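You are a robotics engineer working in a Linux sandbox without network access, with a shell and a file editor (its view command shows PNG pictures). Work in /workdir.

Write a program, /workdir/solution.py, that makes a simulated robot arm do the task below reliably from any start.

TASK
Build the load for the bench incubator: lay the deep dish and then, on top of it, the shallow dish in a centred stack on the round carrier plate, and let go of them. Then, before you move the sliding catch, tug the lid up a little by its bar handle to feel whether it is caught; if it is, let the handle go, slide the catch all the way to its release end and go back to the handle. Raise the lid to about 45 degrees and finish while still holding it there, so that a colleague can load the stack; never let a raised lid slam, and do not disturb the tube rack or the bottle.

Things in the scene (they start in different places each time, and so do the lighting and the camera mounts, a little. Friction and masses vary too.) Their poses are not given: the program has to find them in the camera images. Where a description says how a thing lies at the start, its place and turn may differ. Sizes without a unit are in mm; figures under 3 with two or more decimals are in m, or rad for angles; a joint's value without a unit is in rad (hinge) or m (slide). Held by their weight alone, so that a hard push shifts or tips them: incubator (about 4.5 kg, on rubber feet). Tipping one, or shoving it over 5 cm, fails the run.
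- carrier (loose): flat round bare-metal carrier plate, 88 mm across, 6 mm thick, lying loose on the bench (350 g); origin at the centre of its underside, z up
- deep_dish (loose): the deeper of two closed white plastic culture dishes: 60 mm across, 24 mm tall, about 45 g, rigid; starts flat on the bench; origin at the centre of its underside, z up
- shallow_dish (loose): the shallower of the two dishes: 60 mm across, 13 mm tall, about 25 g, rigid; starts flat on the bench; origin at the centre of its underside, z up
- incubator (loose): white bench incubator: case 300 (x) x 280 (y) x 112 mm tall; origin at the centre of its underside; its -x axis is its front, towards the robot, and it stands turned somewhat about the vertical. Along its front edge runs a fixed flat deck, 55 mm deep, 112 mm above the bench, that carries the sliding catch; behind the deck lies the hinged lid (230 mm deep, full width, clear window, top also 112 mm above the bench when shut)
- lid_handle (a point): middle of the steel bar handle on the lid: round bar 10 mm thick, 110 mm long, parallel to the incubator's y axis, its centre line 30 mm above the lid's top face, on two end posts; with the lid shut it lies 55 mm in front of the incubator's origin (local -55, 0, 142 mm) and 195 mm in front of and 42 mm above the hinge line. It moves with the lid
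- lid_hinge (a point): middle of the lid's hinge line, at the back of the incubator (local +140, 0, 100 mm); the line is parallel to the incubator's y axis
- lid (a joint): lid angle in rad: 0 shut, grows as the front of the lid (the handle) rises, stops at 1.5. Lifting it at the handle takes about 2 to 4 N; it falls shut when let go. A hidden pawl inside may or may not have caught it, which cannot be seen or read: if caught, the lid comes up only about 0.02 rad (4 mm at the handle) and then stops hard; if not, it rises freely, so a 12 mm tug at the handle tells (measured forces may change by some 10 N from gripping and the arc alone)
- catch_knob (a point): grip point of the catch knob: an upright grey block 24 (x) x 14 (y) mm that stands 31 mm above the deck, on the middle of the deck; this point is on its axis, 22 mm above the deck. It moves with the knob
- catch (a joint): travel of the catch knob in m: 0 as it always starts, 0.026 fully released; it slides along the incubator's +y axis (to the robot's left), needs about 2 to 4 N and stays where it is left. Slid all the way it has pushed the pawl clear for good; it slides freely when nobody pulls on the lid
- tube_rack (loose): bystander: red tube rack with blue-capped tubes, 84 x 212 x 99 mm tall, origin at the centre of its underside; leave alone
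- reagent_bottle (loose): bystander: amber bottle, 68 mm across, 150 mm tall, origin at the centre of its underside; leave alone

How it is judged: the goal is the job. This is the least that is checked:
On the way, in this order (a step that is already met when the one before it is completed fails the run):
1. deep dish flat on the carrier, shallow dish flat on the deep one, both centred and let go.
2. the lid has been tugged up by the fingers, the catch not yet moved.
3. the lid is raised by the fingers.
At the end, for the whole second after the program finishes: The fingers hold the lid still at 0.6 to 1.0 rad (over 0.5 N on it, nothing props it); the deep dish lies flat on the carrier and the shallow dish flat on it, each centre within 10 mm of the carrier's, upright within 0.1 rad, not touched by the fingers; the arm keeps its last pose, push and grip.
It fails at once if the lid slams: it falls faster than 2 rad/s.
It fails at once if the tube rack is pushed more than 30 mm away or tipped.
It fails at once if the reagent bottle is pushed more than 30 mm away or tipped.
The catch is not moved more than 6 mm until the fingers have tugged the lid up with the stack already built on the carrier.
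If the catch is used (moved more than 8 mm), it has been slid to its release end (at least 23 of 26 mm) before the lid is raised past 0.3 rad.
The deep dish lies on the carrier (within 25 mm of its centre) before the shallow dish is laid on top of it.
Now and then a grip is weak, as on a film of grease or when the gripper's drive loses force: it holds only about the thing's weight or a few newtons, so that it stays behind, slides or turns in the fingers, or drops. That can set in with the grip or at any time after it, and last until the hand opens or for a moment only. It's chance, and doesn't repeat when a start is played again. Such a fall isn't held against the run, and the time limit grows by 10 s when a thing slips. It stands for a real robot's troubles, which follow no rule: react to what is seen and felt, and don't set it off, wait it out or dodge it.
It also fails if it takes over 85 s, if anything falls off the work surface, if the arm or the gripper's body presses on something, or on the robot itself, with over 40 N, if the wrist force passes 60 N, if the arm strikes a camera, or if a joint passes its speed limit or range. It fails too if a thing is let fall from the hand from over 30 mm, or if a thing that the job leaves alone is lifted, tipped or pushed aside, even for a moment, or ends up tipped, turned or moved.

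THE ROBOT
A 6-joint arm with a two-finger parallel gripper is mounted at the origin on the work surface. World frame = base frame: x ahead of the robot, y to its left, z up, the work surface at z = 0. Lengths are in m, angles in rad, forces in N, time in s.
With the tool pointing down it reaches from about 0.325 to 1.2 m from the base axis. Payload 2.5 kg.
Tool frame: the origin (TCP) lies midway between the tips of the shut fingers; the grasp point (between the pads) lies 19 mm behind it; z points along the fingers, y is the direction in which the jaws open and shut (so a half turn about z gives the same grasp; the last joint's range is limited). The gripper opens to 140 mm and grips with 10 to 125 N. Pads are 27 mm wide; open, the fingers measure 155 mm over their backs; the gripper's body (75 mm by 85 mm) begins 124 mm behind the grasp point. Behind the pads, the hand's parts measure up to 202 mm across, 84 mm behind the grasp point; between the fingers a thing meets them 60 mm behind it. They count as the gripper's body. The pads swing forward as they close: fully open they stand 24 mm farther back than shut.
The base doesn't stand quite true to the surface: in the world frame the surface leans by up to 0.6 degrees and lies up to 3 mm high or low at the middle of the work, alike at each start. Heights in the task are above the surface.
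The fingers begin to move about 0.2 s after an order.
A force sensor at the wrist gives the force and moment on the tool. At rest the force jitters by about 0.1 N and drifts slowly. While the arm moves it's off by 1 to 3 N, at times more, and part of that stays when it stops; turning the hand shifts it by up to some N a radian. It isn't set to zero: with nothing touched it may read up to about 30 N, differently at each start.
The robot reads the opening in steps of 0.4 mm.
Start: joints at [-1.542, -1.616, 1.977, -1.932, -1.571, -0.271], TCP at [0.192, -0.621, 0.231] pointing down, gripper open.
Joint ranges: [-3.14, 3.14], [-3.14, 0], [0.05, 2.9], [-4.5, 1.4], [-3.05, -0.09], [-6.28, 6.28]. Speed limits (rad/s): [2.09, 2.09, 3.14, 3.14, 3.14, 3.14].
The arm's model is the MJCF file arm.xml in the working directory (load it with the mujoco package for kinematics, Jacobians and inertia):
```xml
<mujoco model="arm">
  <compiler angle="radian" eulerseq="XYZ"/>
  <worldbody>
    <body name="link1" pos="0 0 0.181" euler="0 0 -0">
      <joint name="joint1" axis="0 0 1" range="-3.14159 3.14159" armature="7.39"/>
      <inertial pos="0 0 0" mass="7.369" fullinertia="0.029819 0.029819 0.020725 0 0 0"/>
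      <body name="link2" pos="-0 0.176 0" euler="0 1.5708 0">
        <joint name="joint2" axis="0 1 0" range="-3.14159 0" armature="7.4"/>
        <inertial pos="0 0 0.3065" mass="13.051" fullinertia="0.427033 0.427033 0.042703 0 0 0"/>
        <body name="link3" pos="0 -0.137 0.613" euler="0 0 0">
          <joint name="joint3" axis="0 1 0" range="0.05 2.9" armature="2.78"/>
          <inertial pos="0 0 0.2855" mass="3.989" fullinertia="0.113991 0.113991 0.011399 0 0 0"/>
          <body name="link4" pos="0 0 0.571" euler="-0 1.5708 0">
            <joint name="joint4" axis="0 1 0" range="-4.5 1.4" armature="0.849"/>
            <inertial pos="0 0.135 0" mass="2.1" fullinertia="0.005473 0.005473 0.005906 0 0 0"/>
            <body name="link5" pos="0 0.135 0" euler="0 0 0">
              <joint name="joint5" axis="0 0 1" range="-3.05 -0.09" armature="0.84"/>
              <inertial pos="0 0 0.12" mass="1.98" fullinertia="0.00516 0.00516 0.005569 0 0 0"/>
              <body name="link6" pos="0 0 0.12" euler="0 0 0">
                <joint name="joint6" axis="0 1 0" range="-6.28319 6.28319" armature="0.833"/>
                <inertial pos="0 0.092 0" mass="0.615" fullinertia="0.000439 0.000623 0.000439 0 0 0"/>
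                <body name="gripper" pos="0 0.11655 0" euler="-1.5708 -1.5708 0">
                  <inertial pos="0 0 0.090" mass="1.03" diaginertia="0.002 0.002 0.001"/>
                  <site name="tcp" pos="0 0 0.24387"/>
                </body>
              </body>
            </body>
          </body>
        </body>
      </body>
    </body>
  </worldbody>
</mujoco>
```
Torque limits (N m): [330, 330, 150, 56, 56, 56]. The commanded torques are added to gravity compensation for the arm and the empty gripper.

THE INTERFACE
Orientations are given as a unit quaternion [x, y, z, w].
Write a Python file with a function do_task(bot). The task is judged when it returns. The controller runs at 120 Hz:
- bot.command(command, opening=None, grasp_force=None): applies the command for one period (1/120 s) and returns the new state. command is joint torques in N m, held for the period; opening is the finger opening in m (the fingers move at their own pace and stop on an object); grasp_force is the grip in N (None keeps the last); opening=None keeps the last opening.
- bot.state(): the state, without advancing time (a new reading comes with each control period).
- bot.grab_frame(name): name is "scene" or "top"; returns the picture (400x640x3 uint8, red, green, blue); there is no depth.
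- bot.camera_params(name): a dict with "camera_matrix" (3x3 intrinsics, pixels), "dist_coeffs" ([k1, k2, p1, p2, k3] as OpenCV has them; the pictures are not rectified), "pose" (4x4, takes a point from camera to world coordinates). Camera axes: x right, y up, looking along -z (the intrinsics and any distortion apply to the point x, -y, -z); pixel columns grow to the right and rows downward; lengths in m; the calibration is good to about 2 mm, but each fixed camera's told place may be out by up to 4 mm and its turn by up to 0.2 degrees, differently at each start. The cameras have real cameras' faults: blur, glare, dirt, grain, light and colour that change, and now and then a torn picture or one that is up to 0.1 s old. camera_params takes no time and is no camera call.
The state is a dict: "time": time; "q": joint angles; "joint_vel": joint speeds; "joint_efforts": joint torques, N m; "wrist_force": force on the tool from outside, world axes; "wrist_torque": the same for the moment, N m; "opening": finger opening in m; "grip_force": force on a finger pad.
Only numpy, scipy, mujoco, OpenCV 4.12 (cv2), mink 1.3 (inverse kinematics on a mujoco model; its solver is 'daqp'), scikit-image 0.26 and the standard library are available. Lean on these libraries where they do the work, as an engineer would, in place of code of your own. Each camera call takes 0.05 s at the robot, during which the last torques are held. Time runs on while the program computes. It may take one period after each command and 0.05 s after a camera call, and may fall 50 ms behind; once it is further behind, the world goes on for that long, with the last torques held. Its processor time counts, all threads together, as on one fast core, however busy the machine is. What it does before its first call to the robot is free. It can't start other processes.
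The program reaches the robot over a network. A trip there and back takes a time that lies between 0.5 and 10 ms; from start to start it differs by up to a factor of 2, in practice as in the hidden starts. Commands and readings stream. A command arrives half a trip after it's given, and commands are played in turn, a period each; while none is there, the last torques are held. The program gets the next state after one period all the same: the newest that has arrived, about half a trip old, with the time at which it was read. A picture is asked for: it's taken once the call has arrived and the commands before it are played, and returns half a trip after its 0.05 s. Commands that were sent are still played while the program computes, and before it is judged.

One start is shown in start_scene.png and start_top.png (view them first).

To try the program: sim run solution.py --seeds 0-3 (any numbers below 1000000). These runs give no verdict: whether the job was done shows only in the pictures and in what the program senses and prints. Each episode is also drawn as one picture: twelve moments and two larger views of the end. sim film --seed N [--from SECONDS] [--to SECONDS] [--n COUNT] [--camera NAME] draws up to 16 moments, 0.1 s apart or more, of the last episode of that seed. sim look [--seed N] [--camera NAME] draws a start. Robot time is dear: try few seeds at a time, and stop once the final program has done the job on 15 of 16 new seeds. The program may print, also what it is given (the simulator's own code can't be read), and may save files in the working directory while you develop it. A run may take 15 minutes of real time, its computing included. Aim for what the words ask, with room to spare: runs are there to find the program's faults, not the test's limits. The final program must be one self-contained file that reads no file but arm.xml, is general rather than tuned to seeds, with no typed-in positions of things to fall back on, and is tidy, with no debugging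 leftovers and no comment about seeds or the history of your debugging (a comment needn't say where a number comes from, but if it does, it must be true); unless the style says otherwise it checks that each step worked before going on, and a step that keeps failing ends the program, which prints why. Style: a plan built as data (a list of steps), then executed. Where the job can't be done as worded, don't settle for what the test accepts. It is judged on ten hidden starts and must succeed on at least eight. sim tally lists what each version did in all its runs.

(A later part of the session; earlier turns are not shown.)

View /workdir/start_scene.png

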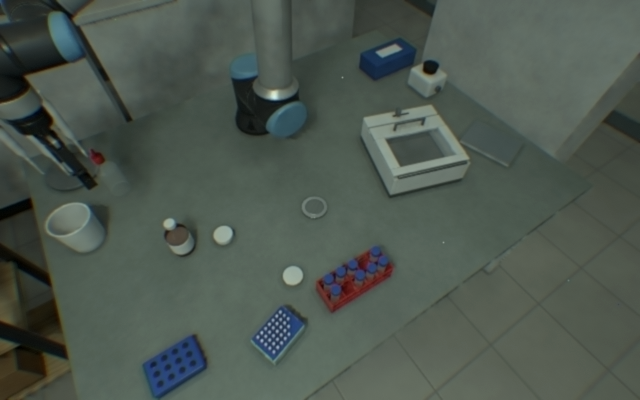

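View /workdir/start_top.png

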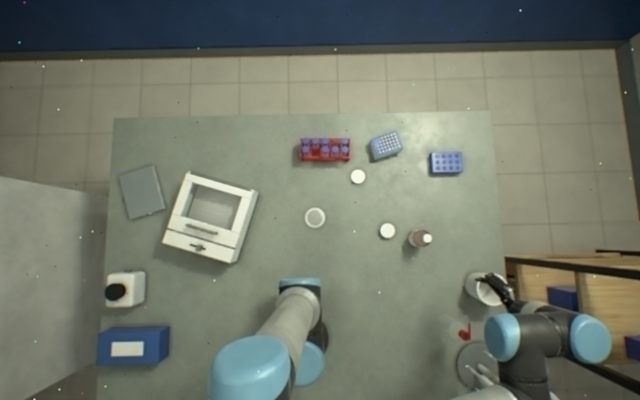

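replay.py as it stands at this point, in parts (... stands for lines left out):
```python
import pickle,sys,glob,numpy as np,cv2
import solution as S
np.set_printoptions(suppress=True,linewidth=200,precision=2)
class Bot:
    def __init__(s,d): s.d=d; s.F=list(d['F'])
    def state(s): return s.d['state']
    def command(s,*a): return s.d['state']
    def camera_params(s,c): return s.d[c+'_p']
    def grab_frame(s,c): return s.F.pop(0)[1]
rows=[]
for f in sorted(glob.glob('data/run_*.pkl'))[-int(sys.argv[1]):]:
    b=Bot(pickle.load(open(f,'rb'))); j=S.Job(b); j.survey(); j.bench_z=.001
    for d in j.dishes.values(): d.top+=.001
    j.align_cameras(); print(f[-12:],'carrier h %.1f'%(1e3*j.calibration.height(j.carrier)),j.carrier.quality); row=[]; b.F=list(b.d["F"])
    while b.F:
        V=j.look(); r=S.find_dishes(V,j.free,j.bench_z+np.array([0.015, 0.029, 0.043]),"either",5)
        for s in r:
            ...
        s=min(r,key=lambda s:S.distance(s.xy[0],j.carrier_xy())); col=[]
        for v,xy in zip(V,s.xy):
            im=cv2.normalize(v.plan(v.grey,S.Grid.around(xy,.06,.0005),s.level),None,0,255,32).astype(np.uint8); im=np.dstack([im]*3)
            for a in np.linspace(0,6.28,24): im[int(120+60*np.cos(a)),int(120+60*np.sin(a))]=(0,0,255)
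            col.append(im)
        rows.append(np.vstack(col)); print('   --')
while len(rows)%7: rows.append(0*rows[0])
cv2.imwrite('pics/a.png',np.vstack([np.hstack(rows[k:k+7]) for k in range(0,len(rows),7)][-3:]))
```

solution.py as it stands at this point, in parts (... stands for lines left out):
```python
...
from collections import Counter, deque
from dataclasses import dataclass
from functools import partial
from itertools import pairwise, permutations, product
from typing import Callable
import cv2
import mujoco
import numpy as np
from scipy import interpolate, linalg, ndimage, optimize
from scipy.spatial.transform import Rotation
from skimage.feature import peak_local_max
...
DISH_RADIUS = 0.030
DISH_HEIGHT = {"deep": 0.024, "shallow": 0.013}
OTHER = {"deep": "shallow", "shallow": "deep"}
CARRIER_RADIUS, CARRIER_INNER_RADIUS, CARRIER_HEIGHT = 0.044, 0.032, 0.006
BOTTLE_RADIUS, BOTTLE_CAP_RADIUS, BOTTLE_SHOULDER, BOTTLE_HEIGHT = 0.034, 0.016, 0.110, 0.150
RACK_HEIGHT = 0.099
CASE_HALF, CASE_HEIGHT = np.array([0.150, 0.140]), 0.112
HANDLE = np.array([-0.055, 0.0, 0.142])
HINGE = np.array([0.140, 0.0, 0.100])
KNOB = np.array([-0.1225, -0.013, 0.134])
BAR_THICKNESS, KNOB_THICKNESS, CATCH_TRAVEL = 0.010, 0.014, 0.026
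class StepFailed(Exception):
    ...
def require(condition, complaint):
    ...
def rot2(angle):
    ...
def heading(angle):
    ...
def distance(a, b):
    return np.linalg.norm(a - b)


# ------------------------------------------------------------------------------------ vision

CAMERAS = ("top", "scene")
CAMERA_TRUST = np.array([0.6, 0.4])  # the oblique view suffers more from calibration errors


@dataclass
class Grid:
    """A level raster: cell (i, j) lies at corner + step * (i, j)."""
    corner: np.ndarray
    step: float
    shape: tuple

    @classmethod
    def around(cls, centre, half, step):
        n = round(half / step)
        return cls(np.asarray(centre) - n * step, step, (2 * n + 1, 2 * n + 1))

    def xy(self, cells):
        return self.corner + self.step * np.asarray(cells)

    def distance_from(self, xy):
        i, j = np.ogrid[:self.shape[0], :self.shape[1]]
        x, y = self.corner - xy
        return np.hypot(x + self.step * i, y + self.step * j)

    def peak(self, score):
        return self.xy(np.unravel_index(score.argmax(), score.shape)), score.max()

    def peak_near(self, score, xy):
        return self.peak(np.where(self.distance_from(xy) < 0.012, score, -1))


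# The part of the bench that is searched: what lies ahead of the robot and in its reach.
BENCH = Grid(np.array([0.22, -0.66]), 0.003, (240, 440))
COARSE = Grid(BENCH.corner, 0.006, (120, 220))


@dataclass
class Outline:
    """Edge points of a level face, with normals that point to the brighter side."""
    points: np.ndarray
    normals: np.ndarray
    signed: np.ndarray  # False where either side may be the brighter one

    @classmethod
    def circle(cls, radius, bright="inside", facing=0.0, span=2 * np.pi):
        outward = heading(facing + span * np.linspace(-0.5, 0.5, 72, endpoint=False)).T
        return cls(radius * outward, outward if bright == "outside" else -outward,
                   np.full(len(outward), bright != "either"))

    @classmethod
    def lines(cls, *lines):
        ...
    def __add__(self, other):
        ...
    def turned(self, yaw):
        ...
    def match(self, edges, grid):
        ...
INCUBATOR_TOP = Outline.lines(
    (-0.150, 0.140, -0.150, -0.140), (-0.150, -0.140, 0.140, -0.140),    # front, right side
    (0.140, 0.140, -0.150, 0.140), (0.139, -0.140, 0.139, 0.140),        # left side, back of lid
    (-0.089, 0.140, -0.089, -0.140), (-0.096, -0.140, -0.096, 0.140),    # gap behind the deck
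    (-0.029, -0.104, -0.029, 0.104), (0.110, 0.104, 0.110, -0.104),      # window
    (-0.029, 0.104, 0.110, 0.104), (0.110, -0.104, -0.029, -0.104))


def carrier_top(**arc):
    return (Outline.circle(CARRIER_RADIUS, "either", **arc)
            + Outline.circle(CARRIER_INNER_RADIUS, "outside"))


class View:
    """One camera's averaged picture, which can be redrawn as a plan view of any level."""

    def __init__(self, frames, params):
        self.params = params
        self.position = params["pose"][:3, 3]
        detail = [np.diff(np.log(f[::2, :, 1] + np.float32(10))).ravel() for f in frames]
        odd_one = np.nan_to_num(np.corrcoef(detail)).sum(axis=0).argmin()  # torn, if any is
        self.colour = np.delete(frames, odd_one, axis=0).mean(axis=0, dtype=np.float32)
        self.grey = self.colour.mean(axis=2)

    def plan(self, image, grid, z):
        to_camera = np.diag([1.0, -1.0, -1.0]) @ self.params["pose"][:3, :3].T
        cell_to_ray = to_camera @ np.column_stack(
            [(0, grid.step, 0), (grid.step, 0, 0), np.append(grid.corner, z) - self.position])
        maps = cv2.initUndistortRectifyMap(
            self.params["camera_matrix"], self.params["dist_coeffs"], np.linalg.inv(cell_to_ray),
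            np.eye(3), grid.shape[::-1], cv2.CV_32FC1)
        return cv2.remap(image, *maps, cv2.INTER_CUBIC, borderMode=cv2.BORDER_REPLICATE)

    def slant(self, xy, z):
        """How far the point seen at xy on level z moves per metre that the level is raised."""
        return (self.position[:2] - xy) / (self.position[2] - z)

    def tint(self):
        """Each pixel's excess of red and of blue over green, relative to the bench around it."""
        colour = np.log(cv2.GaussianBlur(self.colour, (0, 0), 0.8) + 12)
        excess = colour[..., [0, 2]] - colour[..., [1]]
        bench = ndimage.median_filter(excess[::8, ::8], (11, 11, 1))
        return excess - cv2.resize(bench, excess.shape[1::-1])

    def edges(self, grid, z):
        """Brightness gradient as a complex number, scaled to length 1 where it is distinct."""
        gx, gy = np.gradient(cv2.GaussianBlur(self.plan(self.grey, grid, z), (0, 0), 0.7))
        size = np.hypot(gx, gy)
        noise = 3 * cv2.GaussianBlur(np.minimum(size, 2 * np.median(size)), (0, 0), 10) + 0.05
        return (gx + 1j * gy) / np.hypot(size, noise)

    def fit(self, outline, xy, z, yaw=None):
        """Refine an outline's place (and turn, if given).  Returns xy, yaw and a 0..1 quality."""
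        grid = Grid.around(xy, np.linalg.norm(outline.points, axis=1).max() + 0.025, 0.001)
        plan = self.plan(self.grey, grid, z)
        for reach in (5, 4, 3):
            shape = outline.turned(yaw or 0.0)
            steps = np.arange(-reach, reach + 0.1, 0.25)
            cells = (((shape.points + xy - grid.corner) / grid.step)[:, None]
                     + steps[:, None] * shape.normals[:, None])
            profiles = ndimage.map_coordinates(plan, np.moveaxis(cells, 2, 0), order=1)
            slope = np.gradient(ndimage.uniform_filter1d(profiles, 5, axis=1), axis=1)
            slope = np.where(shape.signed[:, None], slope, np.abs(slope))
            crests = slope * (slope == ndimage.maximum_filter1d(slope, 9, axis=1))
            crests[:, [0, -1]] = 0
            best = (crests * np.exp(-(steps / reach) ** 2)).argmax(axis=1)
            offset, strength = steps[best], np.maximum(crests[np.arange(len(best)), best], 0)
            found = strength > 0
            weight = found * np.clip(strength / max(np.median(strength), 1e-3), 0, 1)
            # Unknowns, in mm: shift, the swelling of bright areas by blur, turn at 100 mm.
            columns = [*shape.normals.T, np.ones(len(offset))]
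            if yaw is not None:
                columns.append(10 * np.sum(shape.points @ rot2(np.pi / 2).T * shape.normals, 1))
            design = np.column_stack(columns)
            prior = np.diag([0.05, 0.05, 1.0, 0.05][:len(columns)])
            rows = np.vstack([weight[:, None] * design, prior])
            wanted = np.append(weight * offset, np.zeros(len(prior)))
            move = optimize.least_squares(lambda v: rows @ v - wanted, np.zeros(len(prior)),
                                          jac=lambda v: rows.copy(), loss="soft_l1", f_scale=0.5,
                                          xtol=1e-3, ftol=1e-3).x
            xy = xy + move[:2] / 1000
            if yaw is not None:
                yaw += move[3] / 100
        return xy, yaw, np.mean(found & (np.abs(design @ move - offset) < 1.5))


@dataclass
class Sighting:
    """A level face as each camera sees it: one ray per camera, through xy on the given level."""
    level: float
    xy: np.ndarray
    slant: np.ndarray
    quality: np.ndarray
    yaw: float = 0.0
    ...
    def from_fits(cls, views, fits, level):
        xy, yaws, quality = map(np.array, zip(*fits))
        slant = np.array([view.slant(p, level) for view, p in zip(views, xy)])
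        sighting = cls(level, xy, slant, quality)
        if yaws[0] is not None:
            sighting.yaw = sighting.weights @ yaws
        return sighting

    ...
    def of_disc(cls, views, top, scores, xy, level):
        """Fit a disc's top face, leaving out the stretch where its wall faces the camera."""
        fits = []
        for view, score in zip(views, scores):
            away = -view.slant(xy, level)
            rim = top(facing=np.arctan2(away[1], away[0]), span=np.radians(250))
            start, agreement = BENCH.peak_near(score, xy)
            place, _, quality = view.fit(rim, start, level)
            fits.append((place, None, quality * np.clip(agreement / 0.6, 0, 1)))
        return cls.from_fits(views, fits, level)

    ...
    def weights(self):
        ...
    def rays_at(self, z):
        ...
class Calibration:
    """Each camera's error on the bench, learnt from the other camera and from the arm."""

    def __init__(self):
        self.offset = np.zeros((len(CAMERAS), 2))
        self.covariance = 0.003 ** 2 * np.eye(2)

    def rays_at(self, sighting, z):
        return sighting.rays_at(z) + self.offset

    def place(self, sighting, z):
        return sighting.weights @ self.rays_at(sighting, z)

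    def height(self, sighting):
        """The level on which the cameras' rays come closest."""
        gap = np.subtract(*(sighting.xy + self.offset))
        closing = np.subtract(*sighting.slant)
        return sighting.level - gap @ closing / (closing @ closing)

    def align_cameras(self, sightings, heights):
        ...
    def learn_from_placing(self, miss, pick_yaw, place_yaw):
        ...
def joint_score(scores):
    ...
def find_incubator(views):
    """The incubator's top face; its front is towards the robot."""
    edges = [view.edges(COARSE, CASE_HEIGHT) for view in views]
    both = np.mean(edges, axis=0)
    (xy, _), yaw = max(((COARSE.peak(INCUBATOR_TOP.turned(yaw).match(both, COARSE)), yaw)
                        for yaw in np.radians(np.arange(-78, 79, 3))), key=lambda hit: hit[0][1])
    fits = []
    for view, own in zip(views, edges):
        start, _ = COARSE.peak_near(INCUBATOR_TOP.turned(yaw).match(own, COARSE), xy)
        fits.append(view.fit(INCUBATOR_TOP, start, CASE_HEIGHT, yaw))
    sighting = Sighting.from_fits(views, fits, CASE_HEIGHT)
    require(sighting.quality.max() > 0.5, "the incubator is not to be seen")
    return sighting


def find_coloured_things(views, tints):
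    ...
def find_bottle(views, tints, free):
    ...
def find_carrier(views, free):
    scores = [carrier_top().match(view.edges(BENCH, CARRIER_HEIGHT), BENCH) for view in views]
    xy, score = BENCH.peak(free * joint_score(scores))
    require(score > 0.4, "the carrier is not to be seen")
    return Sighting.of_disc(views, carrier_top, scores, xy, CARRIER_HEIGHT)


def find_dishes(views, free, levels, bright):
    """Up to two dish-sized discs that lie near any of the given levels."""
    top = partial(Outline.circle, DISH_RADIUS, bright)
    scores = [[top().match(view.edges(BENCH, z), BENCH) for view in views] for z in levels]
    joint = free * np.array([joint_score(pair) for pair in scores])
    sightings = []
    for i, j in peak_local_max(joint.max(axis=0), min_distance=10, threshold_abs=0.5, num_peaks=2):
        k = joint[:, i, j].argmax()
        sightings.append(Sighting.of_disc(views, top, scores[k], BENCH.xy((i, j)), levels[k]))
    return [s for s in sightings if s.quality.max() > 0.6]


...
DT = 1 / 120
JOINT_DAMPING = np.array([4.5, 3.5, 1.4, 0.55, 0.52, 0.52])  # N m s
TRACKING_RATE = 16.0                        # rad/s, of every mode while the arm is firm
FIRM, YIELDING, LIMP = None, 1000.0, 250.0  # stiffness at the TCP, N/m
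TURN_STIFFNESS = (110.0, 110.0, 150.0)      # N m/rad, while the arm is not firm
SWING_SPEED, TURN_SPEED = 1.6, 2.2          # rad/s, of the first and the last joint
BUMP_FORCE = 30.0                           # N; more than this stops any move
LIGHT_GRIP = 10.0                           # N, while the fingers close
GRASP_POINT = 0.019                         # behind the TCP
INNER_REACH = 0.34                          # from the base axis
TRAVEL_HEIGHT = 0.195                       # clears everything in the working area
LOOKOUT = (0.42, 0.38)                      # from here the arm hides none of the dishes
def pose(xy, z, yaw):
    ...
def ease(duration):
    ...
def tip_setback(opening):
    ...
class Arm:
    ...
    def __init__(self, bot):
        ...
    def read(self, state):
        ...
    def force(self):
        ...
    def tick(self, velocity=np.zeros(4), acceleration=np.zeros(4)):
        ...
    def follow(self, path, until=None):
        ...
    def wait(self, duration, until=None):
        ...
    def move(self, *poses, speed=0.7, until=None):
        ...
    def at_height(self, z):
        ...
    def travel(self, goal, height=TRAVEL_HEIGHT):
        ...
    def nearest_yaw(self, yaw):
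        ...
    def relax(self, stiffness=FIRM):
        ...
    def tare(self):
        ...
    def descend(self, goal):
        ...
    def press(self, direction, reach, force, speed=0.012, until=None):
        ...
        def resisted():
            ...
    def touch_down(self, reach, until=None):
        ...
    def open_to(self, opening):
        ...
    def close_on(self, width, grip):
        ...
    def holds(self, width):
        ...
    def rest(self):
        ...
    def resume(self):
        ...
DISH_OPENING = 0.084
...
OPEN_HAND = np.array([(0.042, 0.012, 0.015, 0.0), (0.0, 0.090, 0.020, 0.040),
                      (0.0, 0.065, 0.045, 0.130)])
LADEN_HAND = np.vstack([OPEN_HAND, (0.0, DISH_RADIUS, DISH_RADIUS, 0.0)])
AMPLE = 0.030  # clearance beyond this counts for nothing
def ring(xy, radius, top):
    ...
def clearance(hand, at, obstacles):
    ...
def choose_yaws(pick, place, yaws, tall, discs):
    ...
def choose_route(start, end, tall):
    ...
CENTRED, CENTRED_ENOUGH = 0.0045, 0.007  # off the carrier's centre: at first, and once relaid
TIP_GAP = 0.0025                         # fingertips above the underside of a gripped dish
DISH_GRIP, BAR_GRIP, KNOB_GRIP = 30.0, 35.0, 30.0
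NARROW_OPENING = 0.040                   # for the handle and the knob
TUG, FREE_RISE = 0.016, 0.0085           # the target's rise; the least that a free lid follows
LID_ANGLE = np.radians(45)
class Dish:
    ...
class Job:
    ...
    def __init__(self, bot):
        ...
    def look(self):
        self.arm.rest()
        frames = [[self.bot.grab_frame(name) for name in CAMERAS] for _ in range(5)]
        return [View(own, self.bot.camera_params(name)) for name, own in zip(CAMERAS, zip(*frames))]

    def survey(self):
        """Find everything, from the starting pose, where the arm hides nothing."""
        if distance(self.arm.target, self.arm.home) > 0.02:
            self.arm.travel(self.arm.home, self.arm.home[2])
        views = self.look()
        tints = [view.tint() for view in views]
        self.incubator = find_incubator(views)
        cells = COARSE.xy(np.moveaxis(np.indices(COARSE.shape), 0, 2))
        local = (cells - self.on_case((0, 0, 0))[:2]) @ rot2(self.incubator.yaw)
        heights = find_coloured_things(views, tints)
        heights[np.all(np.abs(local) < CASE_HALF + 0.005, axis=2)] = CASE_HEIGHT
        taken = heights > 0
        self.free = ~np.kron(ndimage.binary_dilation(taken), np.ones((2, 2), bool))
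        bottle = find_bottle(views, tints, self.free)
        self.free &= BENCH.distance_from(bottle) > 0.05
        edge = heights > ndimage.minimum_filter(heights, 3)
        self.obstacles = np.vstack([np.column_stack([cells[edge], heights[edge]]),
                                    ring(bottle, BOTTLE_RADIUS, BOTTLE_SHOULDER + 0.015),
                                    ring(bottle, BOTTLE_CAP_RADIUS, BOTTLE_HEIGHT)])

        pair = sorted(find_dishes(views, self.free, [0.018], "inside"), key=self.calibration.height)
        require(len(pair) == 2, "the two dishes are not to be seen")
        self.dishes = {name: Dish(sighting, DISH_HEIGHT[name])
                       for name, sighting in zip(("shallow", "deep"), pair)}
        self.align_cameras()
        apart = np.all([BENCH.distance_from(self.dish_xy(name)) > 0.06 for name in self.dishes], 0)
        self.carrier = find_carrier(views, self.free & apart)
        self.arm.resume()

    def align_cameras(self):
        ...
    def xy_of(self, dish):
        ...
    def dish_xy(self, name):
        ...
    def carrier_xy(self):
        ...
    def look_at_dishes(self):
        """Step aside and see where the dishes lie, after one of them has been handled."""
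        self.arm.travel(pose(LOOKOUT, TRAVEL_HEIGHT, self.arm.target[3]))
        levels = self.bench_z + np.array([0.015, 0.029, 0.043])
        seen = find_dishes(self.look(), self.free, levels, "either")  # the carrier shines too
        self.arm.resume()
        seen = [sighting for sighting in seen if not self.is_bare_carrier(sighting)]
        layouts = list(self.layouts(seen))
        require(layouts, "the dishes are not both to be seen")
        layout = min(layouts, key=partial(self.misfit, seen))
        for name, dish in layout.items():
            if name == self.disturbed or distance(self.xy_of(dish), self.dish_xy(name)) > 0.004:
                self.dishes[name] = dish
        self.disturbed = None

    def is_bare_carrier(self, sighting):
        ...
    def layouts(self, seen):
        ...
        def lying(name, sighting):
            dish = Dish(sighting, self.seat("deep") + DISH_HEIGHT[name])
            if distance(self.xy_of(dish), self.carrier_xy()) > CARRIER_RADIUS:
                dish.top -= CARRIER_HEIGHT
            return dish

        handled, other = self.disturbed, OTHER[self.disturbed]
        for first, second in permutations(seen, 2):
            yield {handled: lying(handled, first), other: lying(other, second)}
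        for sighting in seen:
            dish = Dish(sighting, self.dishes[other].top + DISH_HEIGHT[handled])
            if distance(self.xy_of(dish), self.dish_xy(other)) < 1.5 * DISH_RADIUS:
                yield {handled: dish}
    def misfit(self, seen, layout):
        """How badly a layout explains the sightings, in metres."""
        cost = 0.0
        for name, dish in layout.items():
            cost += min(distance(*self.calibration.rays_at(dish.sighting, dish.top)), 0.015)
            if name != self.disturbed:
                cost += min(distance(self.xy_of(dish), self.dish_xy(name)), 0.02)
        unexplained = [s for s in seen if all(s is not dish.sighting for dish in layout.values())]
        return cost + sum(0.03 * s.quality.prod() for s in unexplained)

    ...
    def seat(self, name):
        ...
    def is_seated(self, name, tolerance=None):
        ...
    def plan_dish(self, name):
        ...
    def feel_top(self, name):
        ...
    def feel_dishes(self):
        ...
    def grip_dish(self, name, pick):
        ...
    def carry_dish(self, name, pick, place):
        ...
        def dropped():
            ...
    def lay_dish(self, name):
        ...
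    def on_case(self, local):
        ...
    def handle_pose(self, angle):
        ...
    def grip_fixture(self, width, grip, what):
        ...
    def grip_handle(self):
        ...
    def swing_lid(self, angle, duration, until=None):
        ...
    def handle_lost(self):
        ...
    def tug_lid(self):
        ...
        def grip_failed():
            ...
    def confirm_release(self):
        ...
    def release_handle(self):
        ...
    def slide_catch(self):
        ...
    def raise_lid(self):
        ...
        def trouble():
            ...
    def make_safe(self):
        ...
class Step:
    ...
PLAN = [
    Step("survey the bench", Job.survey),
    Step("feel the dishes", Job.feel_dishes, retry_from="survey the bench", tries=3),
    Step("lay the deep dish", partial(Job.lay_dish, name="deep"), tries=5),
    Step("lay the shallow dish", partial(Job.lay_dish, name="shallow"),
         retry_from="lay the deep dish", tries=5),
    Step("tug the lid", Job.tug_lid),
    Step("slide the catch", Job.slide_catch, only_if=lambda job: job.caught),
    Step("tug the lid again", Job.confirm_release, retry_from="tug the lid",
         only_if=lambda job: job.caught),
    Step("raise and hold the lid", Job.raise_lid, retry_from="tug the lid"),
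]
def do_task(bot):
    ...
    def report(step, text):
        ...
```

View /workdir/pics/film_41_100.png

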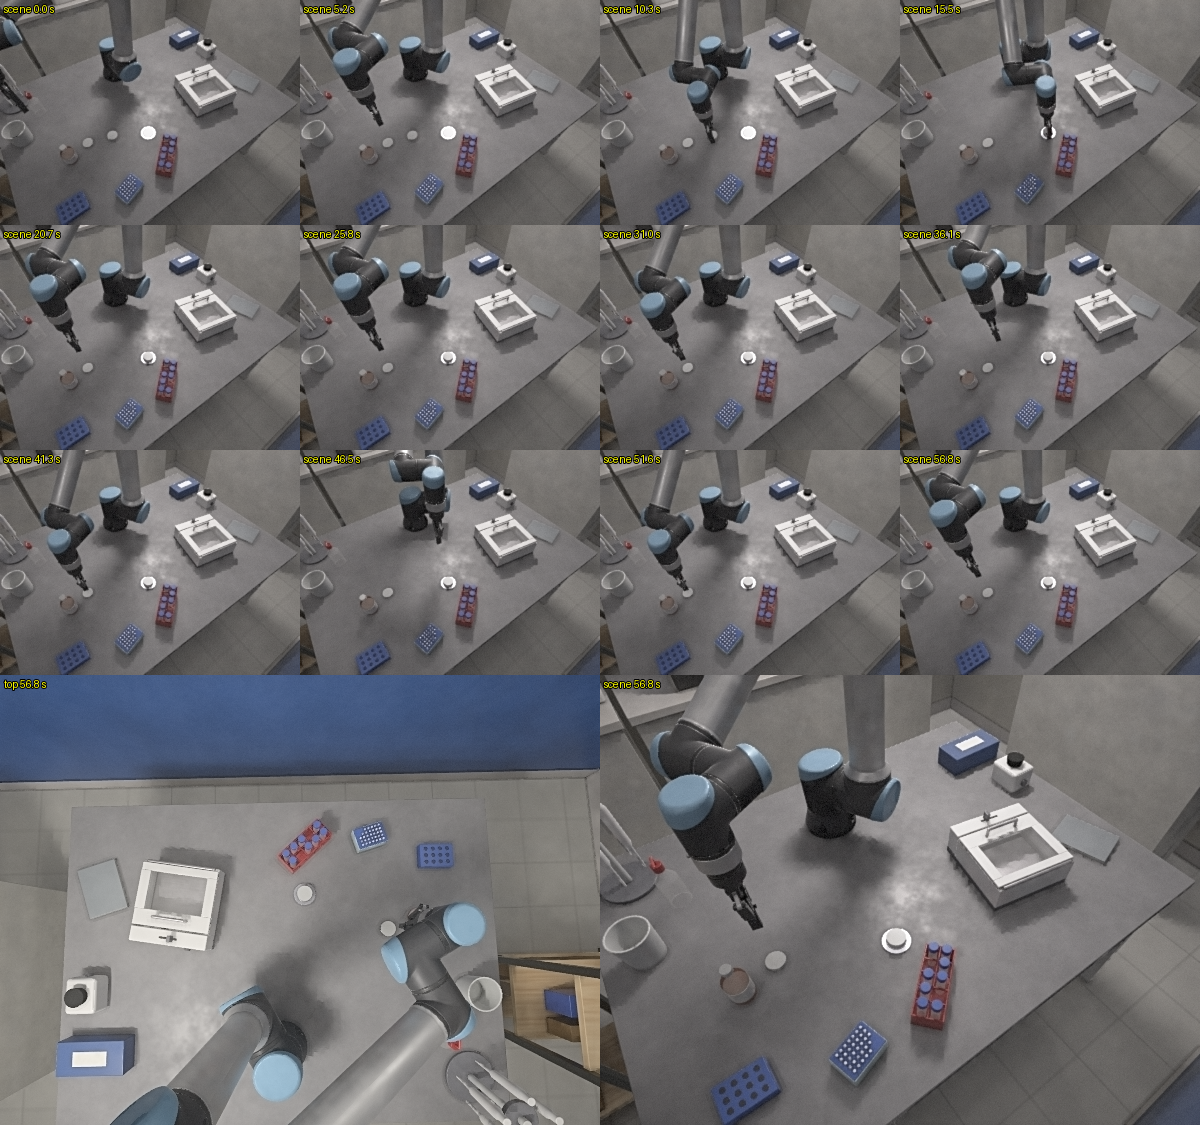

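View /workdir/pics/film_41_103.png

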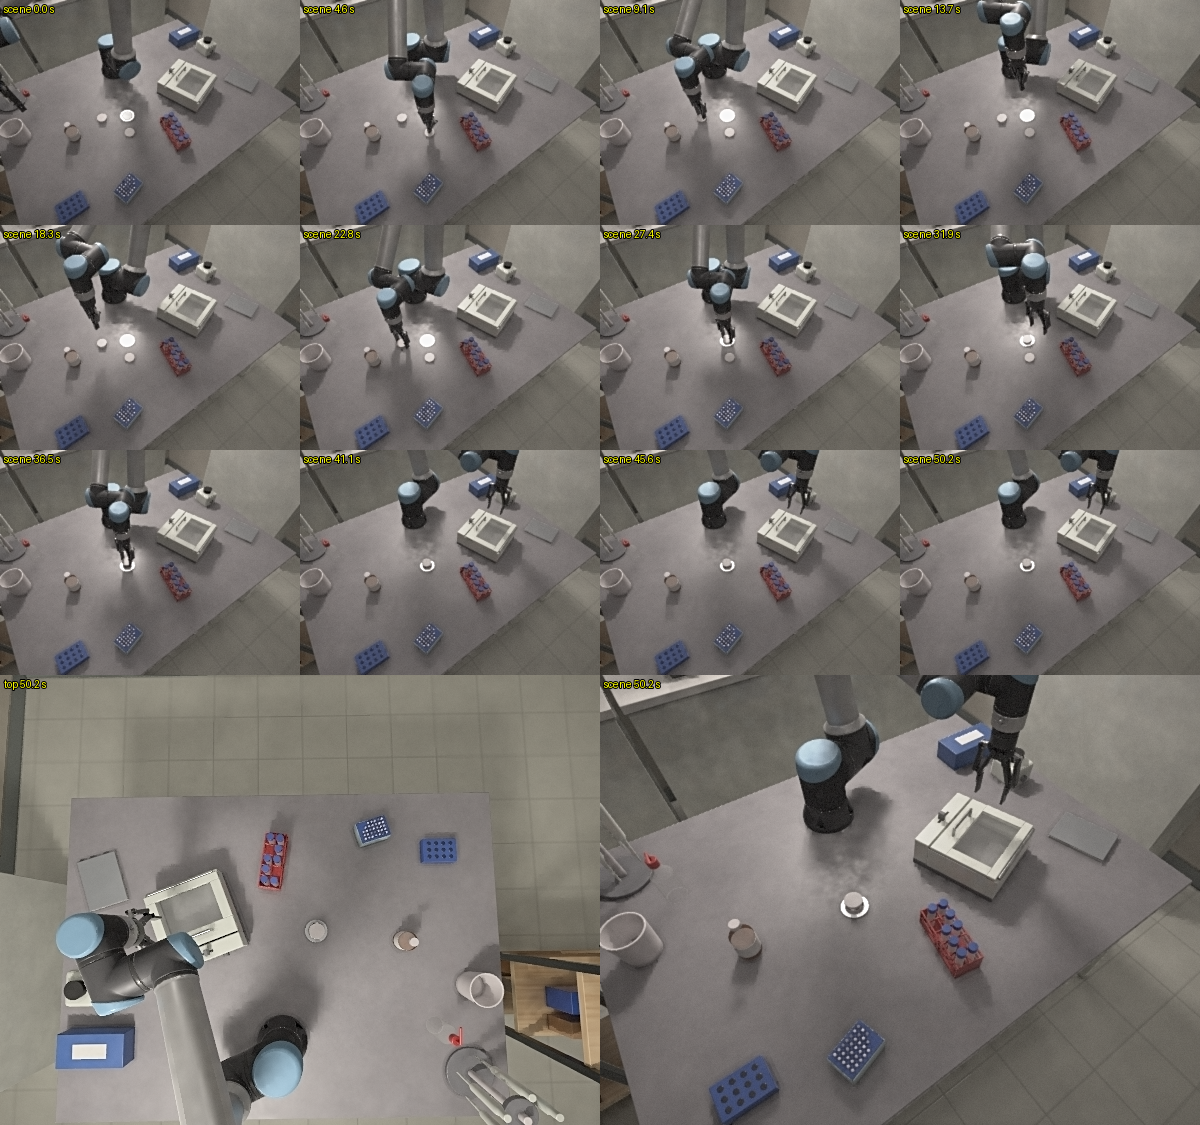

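```bash
cd /workdir; (cat solution.py logwrap.py; cat <<'E'
del PLAN[4:]
for _s in PLAN: _s.tries=2
_pt=Job.feel_top
def _ft(j,name):
    require(not j.times_laid[name],'stop')
    _pt(j,name)
Job.feel_top=_ft
E
) > dev.py; sim run dev.py --seeds 100 | grep -v peaks;  sim run dev.py --seeds 103 | grep -v peaks
cat > replay3.py <<'E'
import pickle,sys,glob,numpy as np,cv2
import solution as S
np.set_printoptions(suppress=True,linewidth=200,precision=2)
exec(open('replay.py').read().split('rows=[]')[0].split('precision=2)')[1])
rows=[]
for f in sorted(glob.glob('data/run_*.pkl'))[-int(sys.argv[1]):]:
    b=Bot(pickle.load(open(f,'rb'))); j=S.Job(b); j.survey(); j.bench_z=.001; b.F=list(b.d['F'])
    while b.F:
        V=j.look(); lv=j.bench_z+np.array([0.015, 0.029, 0.043]); c=j.carrier_xy()
        print(f[-12:],[[round(float(S.BENCH.peak_near(S.Outline.circle(.03,'either').match(v.edges(S.BENCH,z),S.BENCH),c)[1]),2) for v in V] for z in lv],[(s.quality,1e3*(s.xy[0]-c)) for s in S.find_dishes(V,j.free,lv,'either')])
        rows.append(np.vstack([np.clip(v.plan(v.colour,S.Grid.around(c,.07,.0005),.035),0,255).astype(np.uint8)[...,::-1] for v in V]))
while len(rows)%6: rows.append(0*rows[0])
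cv2.imwrite('pics/a.png',np.vstack([np.hstack(rows[k:k+6]) for k in range(0,len(rows),6)][-3:]))
E
python replay3.py 2
```

View /workdir/pics/a.png

```text
seed 100: ran (20.47 s, 0.55 s of it while the program computed)
  printed:
      1.2 s  survey the bench: done
      8.1 s  feel the dishes: done
     18.3 s  lay the deep dish: failed, the deep dish is not seated; it lies 348.0 mm off the carrier's centre
     18.7 s  lay the deep dish: failed, stop
     19.1 s  lay the deep dish: giving up after 2 tries
    /workdir/data/run_1799215175046253327.pkl bench 1.2 case_shift [0. 0. 0.] offset [[0.6, 2.6], [-0.9, -3.9]]
seed 100 drawn, picture: /workdir/pics/film_42_100.png
1 run
seed 103: ran (34.84 s, 0.97 s of it while the program computed)
  printed:
      1.3 s  survey the bench: done
      8.8 s  feel the dishes: done
     18.9 s  lay the deep dish: 3.2 mm off the carrier's centre
     29.3 s  lay the shallow dish: failed, the dishes are not both to be seen
     30.9 s  lay the deep dish: failed, the dishes are not both to be seen
     32.8 s  lay the deep dish: failed, the dishes are not both to be seen
     33.4 s  lay the deep dish: giving up after 2 tries
    /workdir/data/run_1799215222534543564.pkl bench 0.8 case_shift [0. 0. 0.] offset [[-1.9, -6.3], [-2.4, 7.8]]
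seed 103 drawn, picture: /workdir/pics/film_43_103.png
1 run
46253327.pkl [[0.56, 0.58], [0.56, 0.4], [0.58, 0.41]] [(array([0.99, 1.  ]), array([-100.46, -186.58])), (array([0.94, 0.99]), array([-145.25, -324.96]))]
46253327.pkl [[0.92, 0.72], [0.93, 0.71], [0.91, 0.67]] [(array([0.96, 0.99]), array([-145.  , -325.46])), (array([0.97, 0.85]), array([ 2.28, -3.76]))]
34543564.pkl [[0.83, 0.37], [0.84, 0.37], [0.83, 0.33]] [(array([0.99, 1.  ]), array([ -66.9 , -136.34])), (array([0.97, 1.  ]), array([112.63, -46.65]))]
34543564.pkl [[0.73, 0.68], [0.71, 0.59], [0.68, 0.5]] [(array([0.99, 1.  ]), array([112.87, -47.13])), (array([0.9 , 0.72]), array([2.1 , 3.95]))]
34543564.pkl [[0.78, 0.6], [0.78, 0.59], [0.78, 0.57]] [(array([0.9 , 0.67]), array([-1.1 ,  3.85]))]
34543564.pkl [[0.77, 0.61], [0.77, 0.59], [0.78, 0.57]] [(array([0.93, 0.69]), array([-1.05,  3.91]))]
34543564.pkl [[0.77, 0.61], [0.77, 0.59], [0.78, 0.57]] [(array([0.89, 0.68]), array([-1.06,  3.86]))]
```

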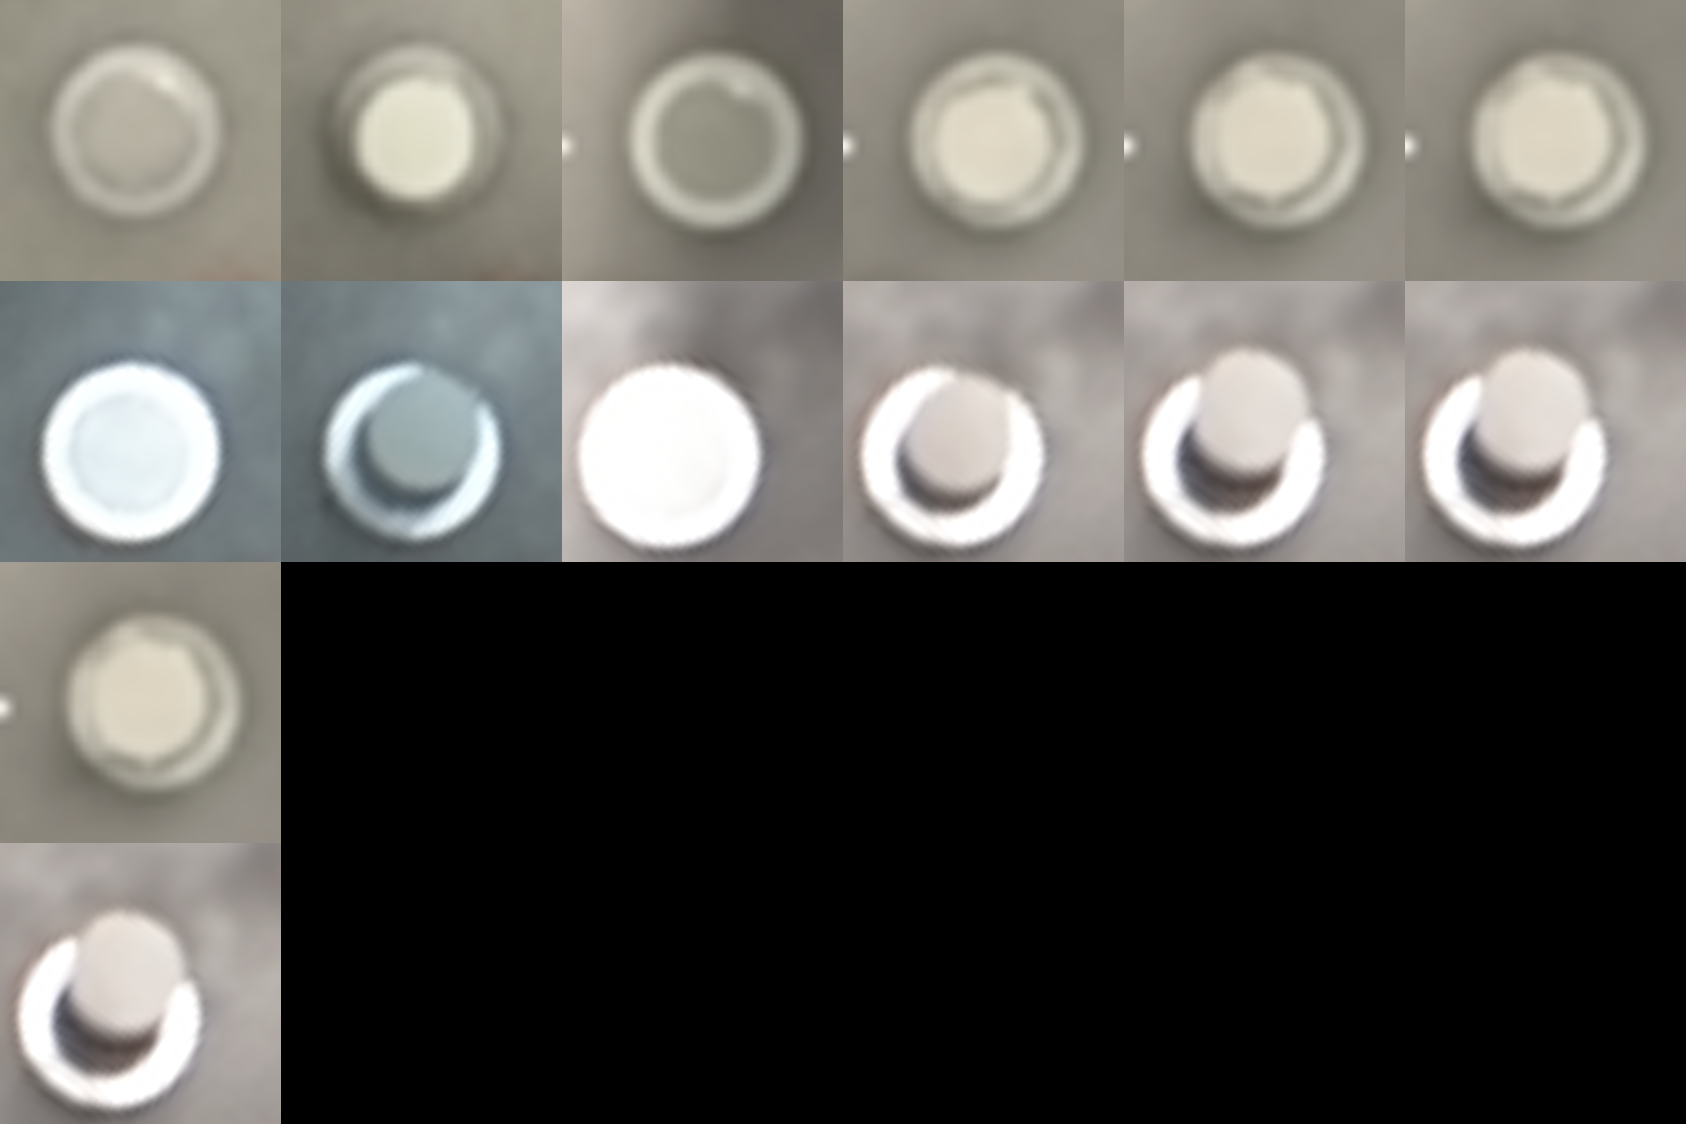

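```bash
cd /workdir; python - <<'E'
s=open('solution.py').read()
def rep(a,b,n=1):
    global s
    assert s.count(a)==n,(a,s.count(a))
    s=s.replace(a,b)
def between(a,b,new):
    global s
    i=s.index(a); j=s.index(b,i); s=s[:i]+new+s[j:]
between("    def peak_near","# The part of the bench",'''    def peak_near(self, score, xy, radius):
        return self.peak(np.where(self.distance_from(xy) < radius, score, -1))


''')
between("    def circle(cls","    @classmethod\n    def lines",'''    def circle(cls, radius, bright="inside", facing=0.0, degrees=360):
        outward = heading(facing + np.radians(np.arange(2.5, degrees, 5) - degrees / 2)).T
        return cls(radius * outward, outward if bright == "outside" else -outward,
                   np.full(len(outward), bright != "either"))

''')
between("def carrier_top","class View",'''def disc_top(radius, bright, slant, whole):
    """A disc's top face, for a camera that looks at it with the given slant.

    Where the wall faces the camera, an oblique view shows it wide and darker than the face.  A
    steep view blurs the two, so that this stretch is left out unless the whole is asked for.
    """
    towards = np.arctan2(slant[1], slant[0])
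    far = Outline.circle(radius, bright, towards + np.pi, 240)
    if np.linalg.norm(slant) > OBLIQUE and radius == DISH_RADIUS:
        return far + Outline.circle(radius, "inside", towards, 120)
    return far + Outline.circle(radius, bright, towards, 120) if whole else far


''') if False else None
between("def carrier_top","class View",'''def far_edge(radius, bright, slant):
    """The stretch of a disc's edge along which its wall is turned away from the camera."""
    return Outline.circle(radius, bright, np.arctan2(-slant[1], -slant[0]), 240)


def carrier_top(slant):
    return (far_edge(CARRIER_RADIUS, "either", slant)
            + Outline.circle(CARRIER_INNER_RADIUS, "outside"))


def dish_top(bright, slant):
    """From above, the wall blurs the near edge; from aslant, it is a dark band along it."""
    far = far_edge(DISH_RADIUS, bright, slant)
    if np.linalg.norm(slant) < 0.42:
        return far
    return far + Outline.circle(DISH_RADIUS, "inside", np.arctan2(slant[1], slant[0]), 120)


''')
rep('''        self.position = params["pose"][:3, 3]
''','''        self.offset = np.zeros(2)  # correction to the camera's told place
''')
rep('''    def plan(self, image''','''    @property
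    def position(self):
        return self.params["pose"][:3, 3] + np.append(self.offset, 0)

    def plan(self, image''')
rep('''    """A level face as each camera sees it: one ray per camera, through xy on the given level."""''',
'''    """A level face as the cameras see it: an uncorrected ray each, through xy on that level."""''')
rep("        sighting = cls(level, xy, slant, quality)\n","        sighting = cls(level, xy - [view.offset for view in views], slant, quality)\n")
between('''        """Fit a disc's top face, leaving''',"            fits.append((place",'''        """Fit a disc's top face, starting from each camera's best match near xy."""
        fits = []
        for view, score in zip(views, scores):
            start, agreement = BENCH.peak_near(score, xy, 0.010)
            place, _, quality = view.fit(top(view.slant(xy, level)), start, level)
''')
rep('''        start, _ = COARSE.peak_near(INCUBATOR_TOP.turned(yaw).match(own, COARSE), xy)''','''        start, _ = COARSE.peak_near(INCUBATOR_TOP.turned(yaw).match(own, COARSE), xy, 0.025)''')
rep('''    scores = [carrier_top().match(view.edges(BENCH, CARRIER_HEIGHT), BENCH) for view in views]
''','''    rings = Outline.circle(CARRIER_RADIUS, "either") + Outline.circle(CARRIER_INNER_RADIUS, "outside")
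    scores = [rings.match(view.edges(BENCH, CARRIER_HEIGHT), BENCH) for view in views]
''')
rep('''    rings = Outline.circle(CARRIER_RADIUS, "either") + Outline.circle(CARRIER_INNER_RADIUS, "outside")
''','''    rings = (Outline.circle(CARRIER_RADIUS, "either")
             + Outline.circle(CARRIER_INNER_RADIUS, "outside"))
''')
between("def find_dishes","    joint = free",'''def find_dishes(views, free, levels, carrier_xy=None):
    """Up to two dish tops that lie near any of the given levels.

    A dish is brighter than the bench, but on the carrier, if its place is given, it may not be.
    """
    top = partial(dish_top, "inside" if carrier_xy is None else "either")

    def match(view, z):
        edges = view.edges(BENCH, z)
        score = Outline.circle(DISH_RADIUS).match(edges, BENCH)
        if carrier_xy is None:
            return score
        return np.where(BENCH.distance_from(carrier_xy) < CARRIER_RADIUS + DISH_RADIUS,
                        top(view.slant(carrier_xy, z)).match(edges, BENCH), score)

    scores = [[match(view, z) for view in views] for z in levels]
''')
rep('''find_dishes(views, self.free, [0.018], "inside")''','''find_dishes(views, self.free, [0.018])''')
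rep('''self.free, levels, "either")  # the carrier shines too''','''self.free, levels, self.carrier_xy())''')
rep('''        return [View(own, self.bot.camera_params(name)) for name, own in zip(CAMERAS, zip(*frames))]
''','''        views = [View(own, self.bot.camera_params(name))
                 for name, own in zip(CAMERAS, zip(*frames))]
        self.calibration.correct(views)
        return views
''')
rep('''    def rays_at(self, sighting, z):
        return sighting''','''    def correct(self, views):
        for view, offset in zip(views, self.offset):
            view.offset = offset.copy()

    def rays_at(self, sighting, z):
        return sighting''')
rep('''        self.incubator = find_incubator(views)
''','''        self.incubator = find_incubator(views)
        if self.incubator.quality.min() > 0.5:
            self.calibration.align_cameras([self.incubator], [CASE_HEIGHT])
            self.calibration.correct(views)
''')
rep('''            if distance(self.xy_of(dish), self.dish_xy(other)) < 1.5 * DISH_RADIUS:
''','''            if (distance(self.xy_of(dish), self.dish_xy(other)) < 1.5 * DISH_RADIUS
                    and self.calibration.discord(sighting, dish.top) < 0.009):
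''')
rep("min(distance(*self.calibration.rays_at(dish.sighting, dish.top)), 0.015)","min(self.calibration.discord(dish.sighting, dish.top), 0.015)")
rep('''    def height(self, sighting):''','''    def discord(self, sighting, z):
        """How far the cameras' rays miss each other on a level, as far as they can be trusted."""
        return distance(*self.rays_at(sighting, z)) * sighting.quality.prod()

    def height(self, sighting):''')
open('solution.py','w').write(s)
E
cat > replay4.py <<'E'
import pickle,sys,glob,numpy as np,cv2
import solution as S
np.set_printoptions(suppress=True,linewidth=220,precision=2)
exec(open('replay.py').read().split('rows=[]')[0].split('precision=2)')[1])
o=S.peak_local_max; PK=[]
def plm(im,**k):
    PK[:]=im[tuple(o(im,min_distance=10,num_peaks=3).T)]; return o(im,**k)
S.peak_local_max=plm
rows=[]
for f in sorted(glob.glob('data/run_*.pkl'))[-int(sys.argv[1]):]:
    b=Bot(pickle.load(open(f,'rb'))); j=S.Job(b); j.survey(); j.bench_z=.001
    for d in j.dishes.values(): d.top+=.001
    j.align_cameras(); b.F=list(b.d['F']); print(f[-12:])
    while b.F:
        V=j.look(); lv=j.bench_z+np.array([0.015, 0.029, 0.043]); c=j.carrier_xy(); r=S.find_dishes(V,j.free,lv,c); t=''
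        for s in r:
            h=j.calibration.height(s); p=j.calibration.place(s,h)-c
            t+=' | '+('far h%.0f'%(1e3*h) if np.linalg.norm(p)>.05 else 'lvl%.0f h%.0f q%s gap%.1f %s %s'%(1e3*s.level,1e3*h,s.quality,1e3*S.distance(*j.calibration.rays_at(s,h)),(1e3*p).round(1),'BARE'*bool(j.is_bare_carrier(s))))
        print('   ',np.array(PK),t)
E
python replay4.py 20; python off.py 0 24 | grep -v route | cut -c1-110
```

```text
70422557.pkl
    [0.99 0.99 0.68]  | far h14 | far h25
    [0.99 0.77 0.66]  | far h14 | lvl30 h33 q[1.   0.75] gap0.5 [-2.3  1.8] 
    [0.71 0.65 0.48]  | lvl44 h46 q[0.94 0.78] gap0.2 [ 0.3 -0.1]  | far h-1
31555456.pkl
    [0.97 0.88 0.49]  | far h14 | far h25
    [0.95 0.84 0.55]  | far h14 | lvl30 h31 q[0.94 0.94] gap0.2 [-0.9 -4.1] 
    [0.98 0.88 0.56]  | far h14 | lvl30 h31 q[0.96 0.94] gap0.4 [ 0.9 -0.8] 
    [0.8  0.54 0.5 ]  | lvl44 h46 q[0.94 0.96] gap0.4 [ 1.7 -2. ]  | far h-6
99560641.pkl
    [0.99 0.99 0.47]  | far h14 | far h25
    [0.99 0.91 0.53]  | far h13 | lvl30 h31 q[0.96 0.96] gap0.1 [-0.1 -0.7] 
    [0.92 0.52 0.52]  | lvl44 h43 q[0.85 0.93] gap0.2 [-0.3 -0.6]  | far h4
36167230.pkl
    [0.99 0.99 0.68]  | far h14 | far h25
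    [0.99 0.82 0.6 ]  | far h14 | lvl44 h42 q[0.81 0.93] gap2.3 [ 6.8 -2.9] 
    [0.81 0.6  0.56]  | lvl44 h50 q[0.79 0.97] gap6.2 [ 3.7 -1.1]  | far h26
83153696.pkl
    [0.98 0.98 0.53]  | far h25 | far h14
    [0.97 0.86 0.56]  | far h13 | lvl30 h32 q[0.98 0.79] gap0.7 [ 3.2 -0.8] 
    [0.81 0.59 0.54]  | lvl44 h44 q[1.  0.9] gap0.8 [0.2 0.3]  | far h2
63190828.pkl
    [0.99 0.98 0.68]  | far h15 | far h25
    [0.99 0.79 0.65]  | far h15 | lvl30 h34 q[1.  0.6] gap2.8 [ 2.9 -1.4] 
    [0.75 0.65 0.49]  | lvl44 h46 q[0.9  0.75] gap0.1 [ 0.5 -1.4]  | far h9
42877913.pkl
    [0.99 0.99 0.66]  | far h15 | far h24
    [0.99 0.96 0.69]  | far h14 | lvl30 h30 q[0.96 0.92] gap0.5 [-0.5 -1. ] 
    [0.96 0.69 0.62]  | lvl44 h42 q[0.92 0.96] gap1.0 [ 0.4 -1.1]  | far h22
27441213.pkl
    [0.98 0.98 0.51]  | far h25 | far h14
    [0.99 0.87 0.58]  | far h14 | lvl30 h34 q[0.9  0.96] gap6.4 [ 4.6 -6.4] 
    [0.99 0.83 0.58]  | far h14 | lvl44 h32 q[0.54 0.97] gap12.0 [ 1.4 -1.5] 
    [0.86 0.57 0.54]  | lvl44 h44 q[0.62 0.93] gap10.4 [ 0.7 -0.9] 
    [0.86 0.58 0.55]  | lvl44 h43 q[0.62 0.99] gap10.1 [ 0.2 -0.7]  | far h6
88271745.pkl
    [0.99 0.99 0.52]  | far h25 | far h14
    [0.99 0.95 0.49]  | far h13 | lvl30 h30 q[1.   0.99] gap1.0 [-2.3  3.8] 
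    [0.95 0.5  0.46]  | lvl44 h44 q[0.96 0.93] gap0.1 [ 1.6 -4.3] 
    [0.95 0.52 0.5 ]  | lvl44 h45 q[0.9  0.97] gap0.8 [1.7 0.6]  | far h17
58179945.pkl
    [0.99 0.99 0.6 ]  | far h25 | far h14
    [0.99 0.96 0.5 ]  | far h14 | lvl30 h30 q[1.   0.93] gap0.6 [ -3.5 -12.5] 
    [0.99 0.95 0.6 ]  | far h14 | lvl30 h33 q[0.9  0.81] gap1.7 [ 3.5 -1.9] 
    [0.94 0.5  0.49]  | lvl44 h45 q[0.88 0.9 ] gap0.5 [-10.  -18.4]  | far h66
    [0.92 0.6  0.52]  | lvl44 h44 q[0.88 0.96] gap0.7 [-0.2  0.6]  | far h61
07686362.pkl
    [0.99 0.99 0.66]  | far h15 | far h24
    [0.99 0.99 0.69]  | far h14 | far h25
    [0.99 0.95 0.69]  | far h14 | lvl30 h29 q[0.96 0.92] gap0.6 [-0.9 -0.8] 
    [0.96 0.7  0.62]  | lvl44 h42 q[0.81 0.99] gap1.1 [ 0.6 -0.7]  | far h22
45526903.pkl
    [0.99 0.99 0.68]  | far h14 | far h25
    [0.99 0.82 0.6 ]  | far h14 | lvl44 h39 q[0.81 0.93] gap6.2 [ 5.7 -1.4] 
    [0.81 0.6  0.56]  | lvl44 h50 q[0.77 0.96] gap6.2 [ 3.7 -1.2]  | far h26
46253327.pkl
    [0.98 0.98 0.52]  | far h24 | far h15
    [0.98 0.79 0.67]  | far h14 | lvl30 h31 q[0.94 0.68] gap0.7 [ 0.8 -0.5] 
34543564.pkl
    [0.98 0.98 0.59]  | far h25 | far h14
    [0.99 0.64 0.51]  | far h13 | lvl30 h31 q[0.92 0.48] gap3.7 [ 2.3 -1.2] 
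    [0.71 0.52 0.46]  | lvl44 h46 q[0.58 0.64] gap10.2 [-1.2 -6. ] 
    [0.71 0.52 0.46]  | lvl44 h46 q[0.58 0.64] gap10.2 [-1.1 -6. ] 
    [0.71 0.52 0.46]  | lvl44 h46 q[0.58 0.62] gap10.1 [-1.4 -6.5] 
0 t 0.62 0.005 car res [-0.3 -0.8] [0.9   0.883] inc [0.953 0.805] h [11.7, 24.5] [[-1.969 -1.62 ]] 844
1 t 0.54 0.003 car res [ 0.3 -0.8] [0.892 0.783] inc [0.877 0.875] h [12.9, 24.1] [[-3.365 -3.365]] 798
2 t 0.46 0.003 car res [2.4 0.6] [0.9   0.733] inc [0.853 0.77 ] h [13.1, 23.8] [[-2.842 -2.842]] 660
3 t 0.47 0.003 car res [-0.2  0. ] [0.742 0.733] inc [0.875 0.882] h [13.1, 23.9] [[-2.842 -2.842]] 730
4 t 0.49 0.005 car res [ 0.6 -0.4] [0.717 0.825] inc [0.875 0.797] h [12.9, 24.1] [[-3.016 -3.016]] 813
5 t 0.54 0.003 car res [ 0.9 -0.8] [0.883 0.875] inc [0.81  0.807] h [12.3, 24.5] [[-2.842 -2.842]] 852
6 t 0.53 0.012 car res [-1.4 -0. ] [0.8  0.85] inc [0.87  0.833] h [12.8, 24.3] [[-2.842 -2.842]] 752
7 t 0.56 0.003 car res [-0. -1.] [0.842 0.875] inc [0.88  0.833] h [13.6, 23.4] [[-2.842 -2.842]] 771
8 t 0.46 0.004 car res [-0.4  0.5] [0.933 0.658] inc [0.873 0.777] h [12.3, 24.6] [[-2.144 -2.144]] 829
9 t 0.47 0.003 car res [ 1.4 -0.4] [0.735 0.942] inc [0.845 0.823] h [12.8, 24.2] [[-3.016 -3.016]] 871
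10 t 0.50 0.004 car res [ 1.4 -1.5] [0.825 0.683] inc [0.787 0.78 ] h [13.5, 23.6] [[-2.842 -2.842]] 814
11 t 0.53 0.004 car res [ 1.4 -0.1] [0.505 0.756] inc [0.752 0.812] h [13.2, 23.8] [[-2.318 -2.318]] 718
12 t 0.52 0.003 car res [0.7 0.7] [0.858 0.875] inc [0.887 0.713] h [12.7, 24.3] [[-3.714 -3.714]] 802
13 t 0.50 0.003 car res [0.9 0.6] [0.842 0.825] inc [0.68  0.708] h [12.7, 24.2] [[-2.144 -2.144]] 824
14 t 0.49 0.004 car res [ 3.8 -1.1] [0.942 0.569] inc [0.833 0.82 ] h [12.0, 25.0] [[-3.016 -3.016]] 876
15 t 0.48 0.004 car res [ 0.3 -0.2] [0.917 0.883] inc [0.895 0.86 ] h [12.9, 24.1] [[-2.842 -2.842]] 931
16 t 0.46 0.003 car res [0.5 0.2] [0.825 0.892] inc [0.845 0.855] h [12.4, 24.6] [[-2.842 -2.842]] 806
17 t 0.47 0.003 car res [-0.2  1. ] [0.85 0.8 ] inc [0.873 0.848] h [12.8, 24.2] [[-2.318 -2.318]] 856
18 t 0.50 0.003 car res [-0.4 -0.1] [0.875 0.925] inc [0.92  0.782] h [12.0, 24.8] [[-2.493 -1.969]] 755
19 t 0.62 0.003 car res [-0.6 -1. ] [0.892 0.775] inc [0.885 0.812] h [12.3, 24.6] [[-3.889 -3.889]] 792
20 t 0.65 0.004 car res [0.  1.5] [0.858 0.825] inc [0.75 0.83] h [12.9, 24.1] [[-3.191 -3.191]] 873
21 t 0.60 0.007 car res [ 1.1 -0.5] [0.867 0.742] inc [0.895 0.855] h [13.3, 23.5] [[-2.667 -2.667]] 895
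22 t 0.55 0.005 car res [0.3 0. ] [0.792 0.892] inc [0.828 0.925] h [12.8, 24.3] [[-2.318 -2.318]] 915
23 t 0.54 0.005 car res [ 0.7 -0.1] [0.975 0.792] inc [0.902 0.868] h [13.0, 24.0] [[-3.191 -3.889]] 770
```

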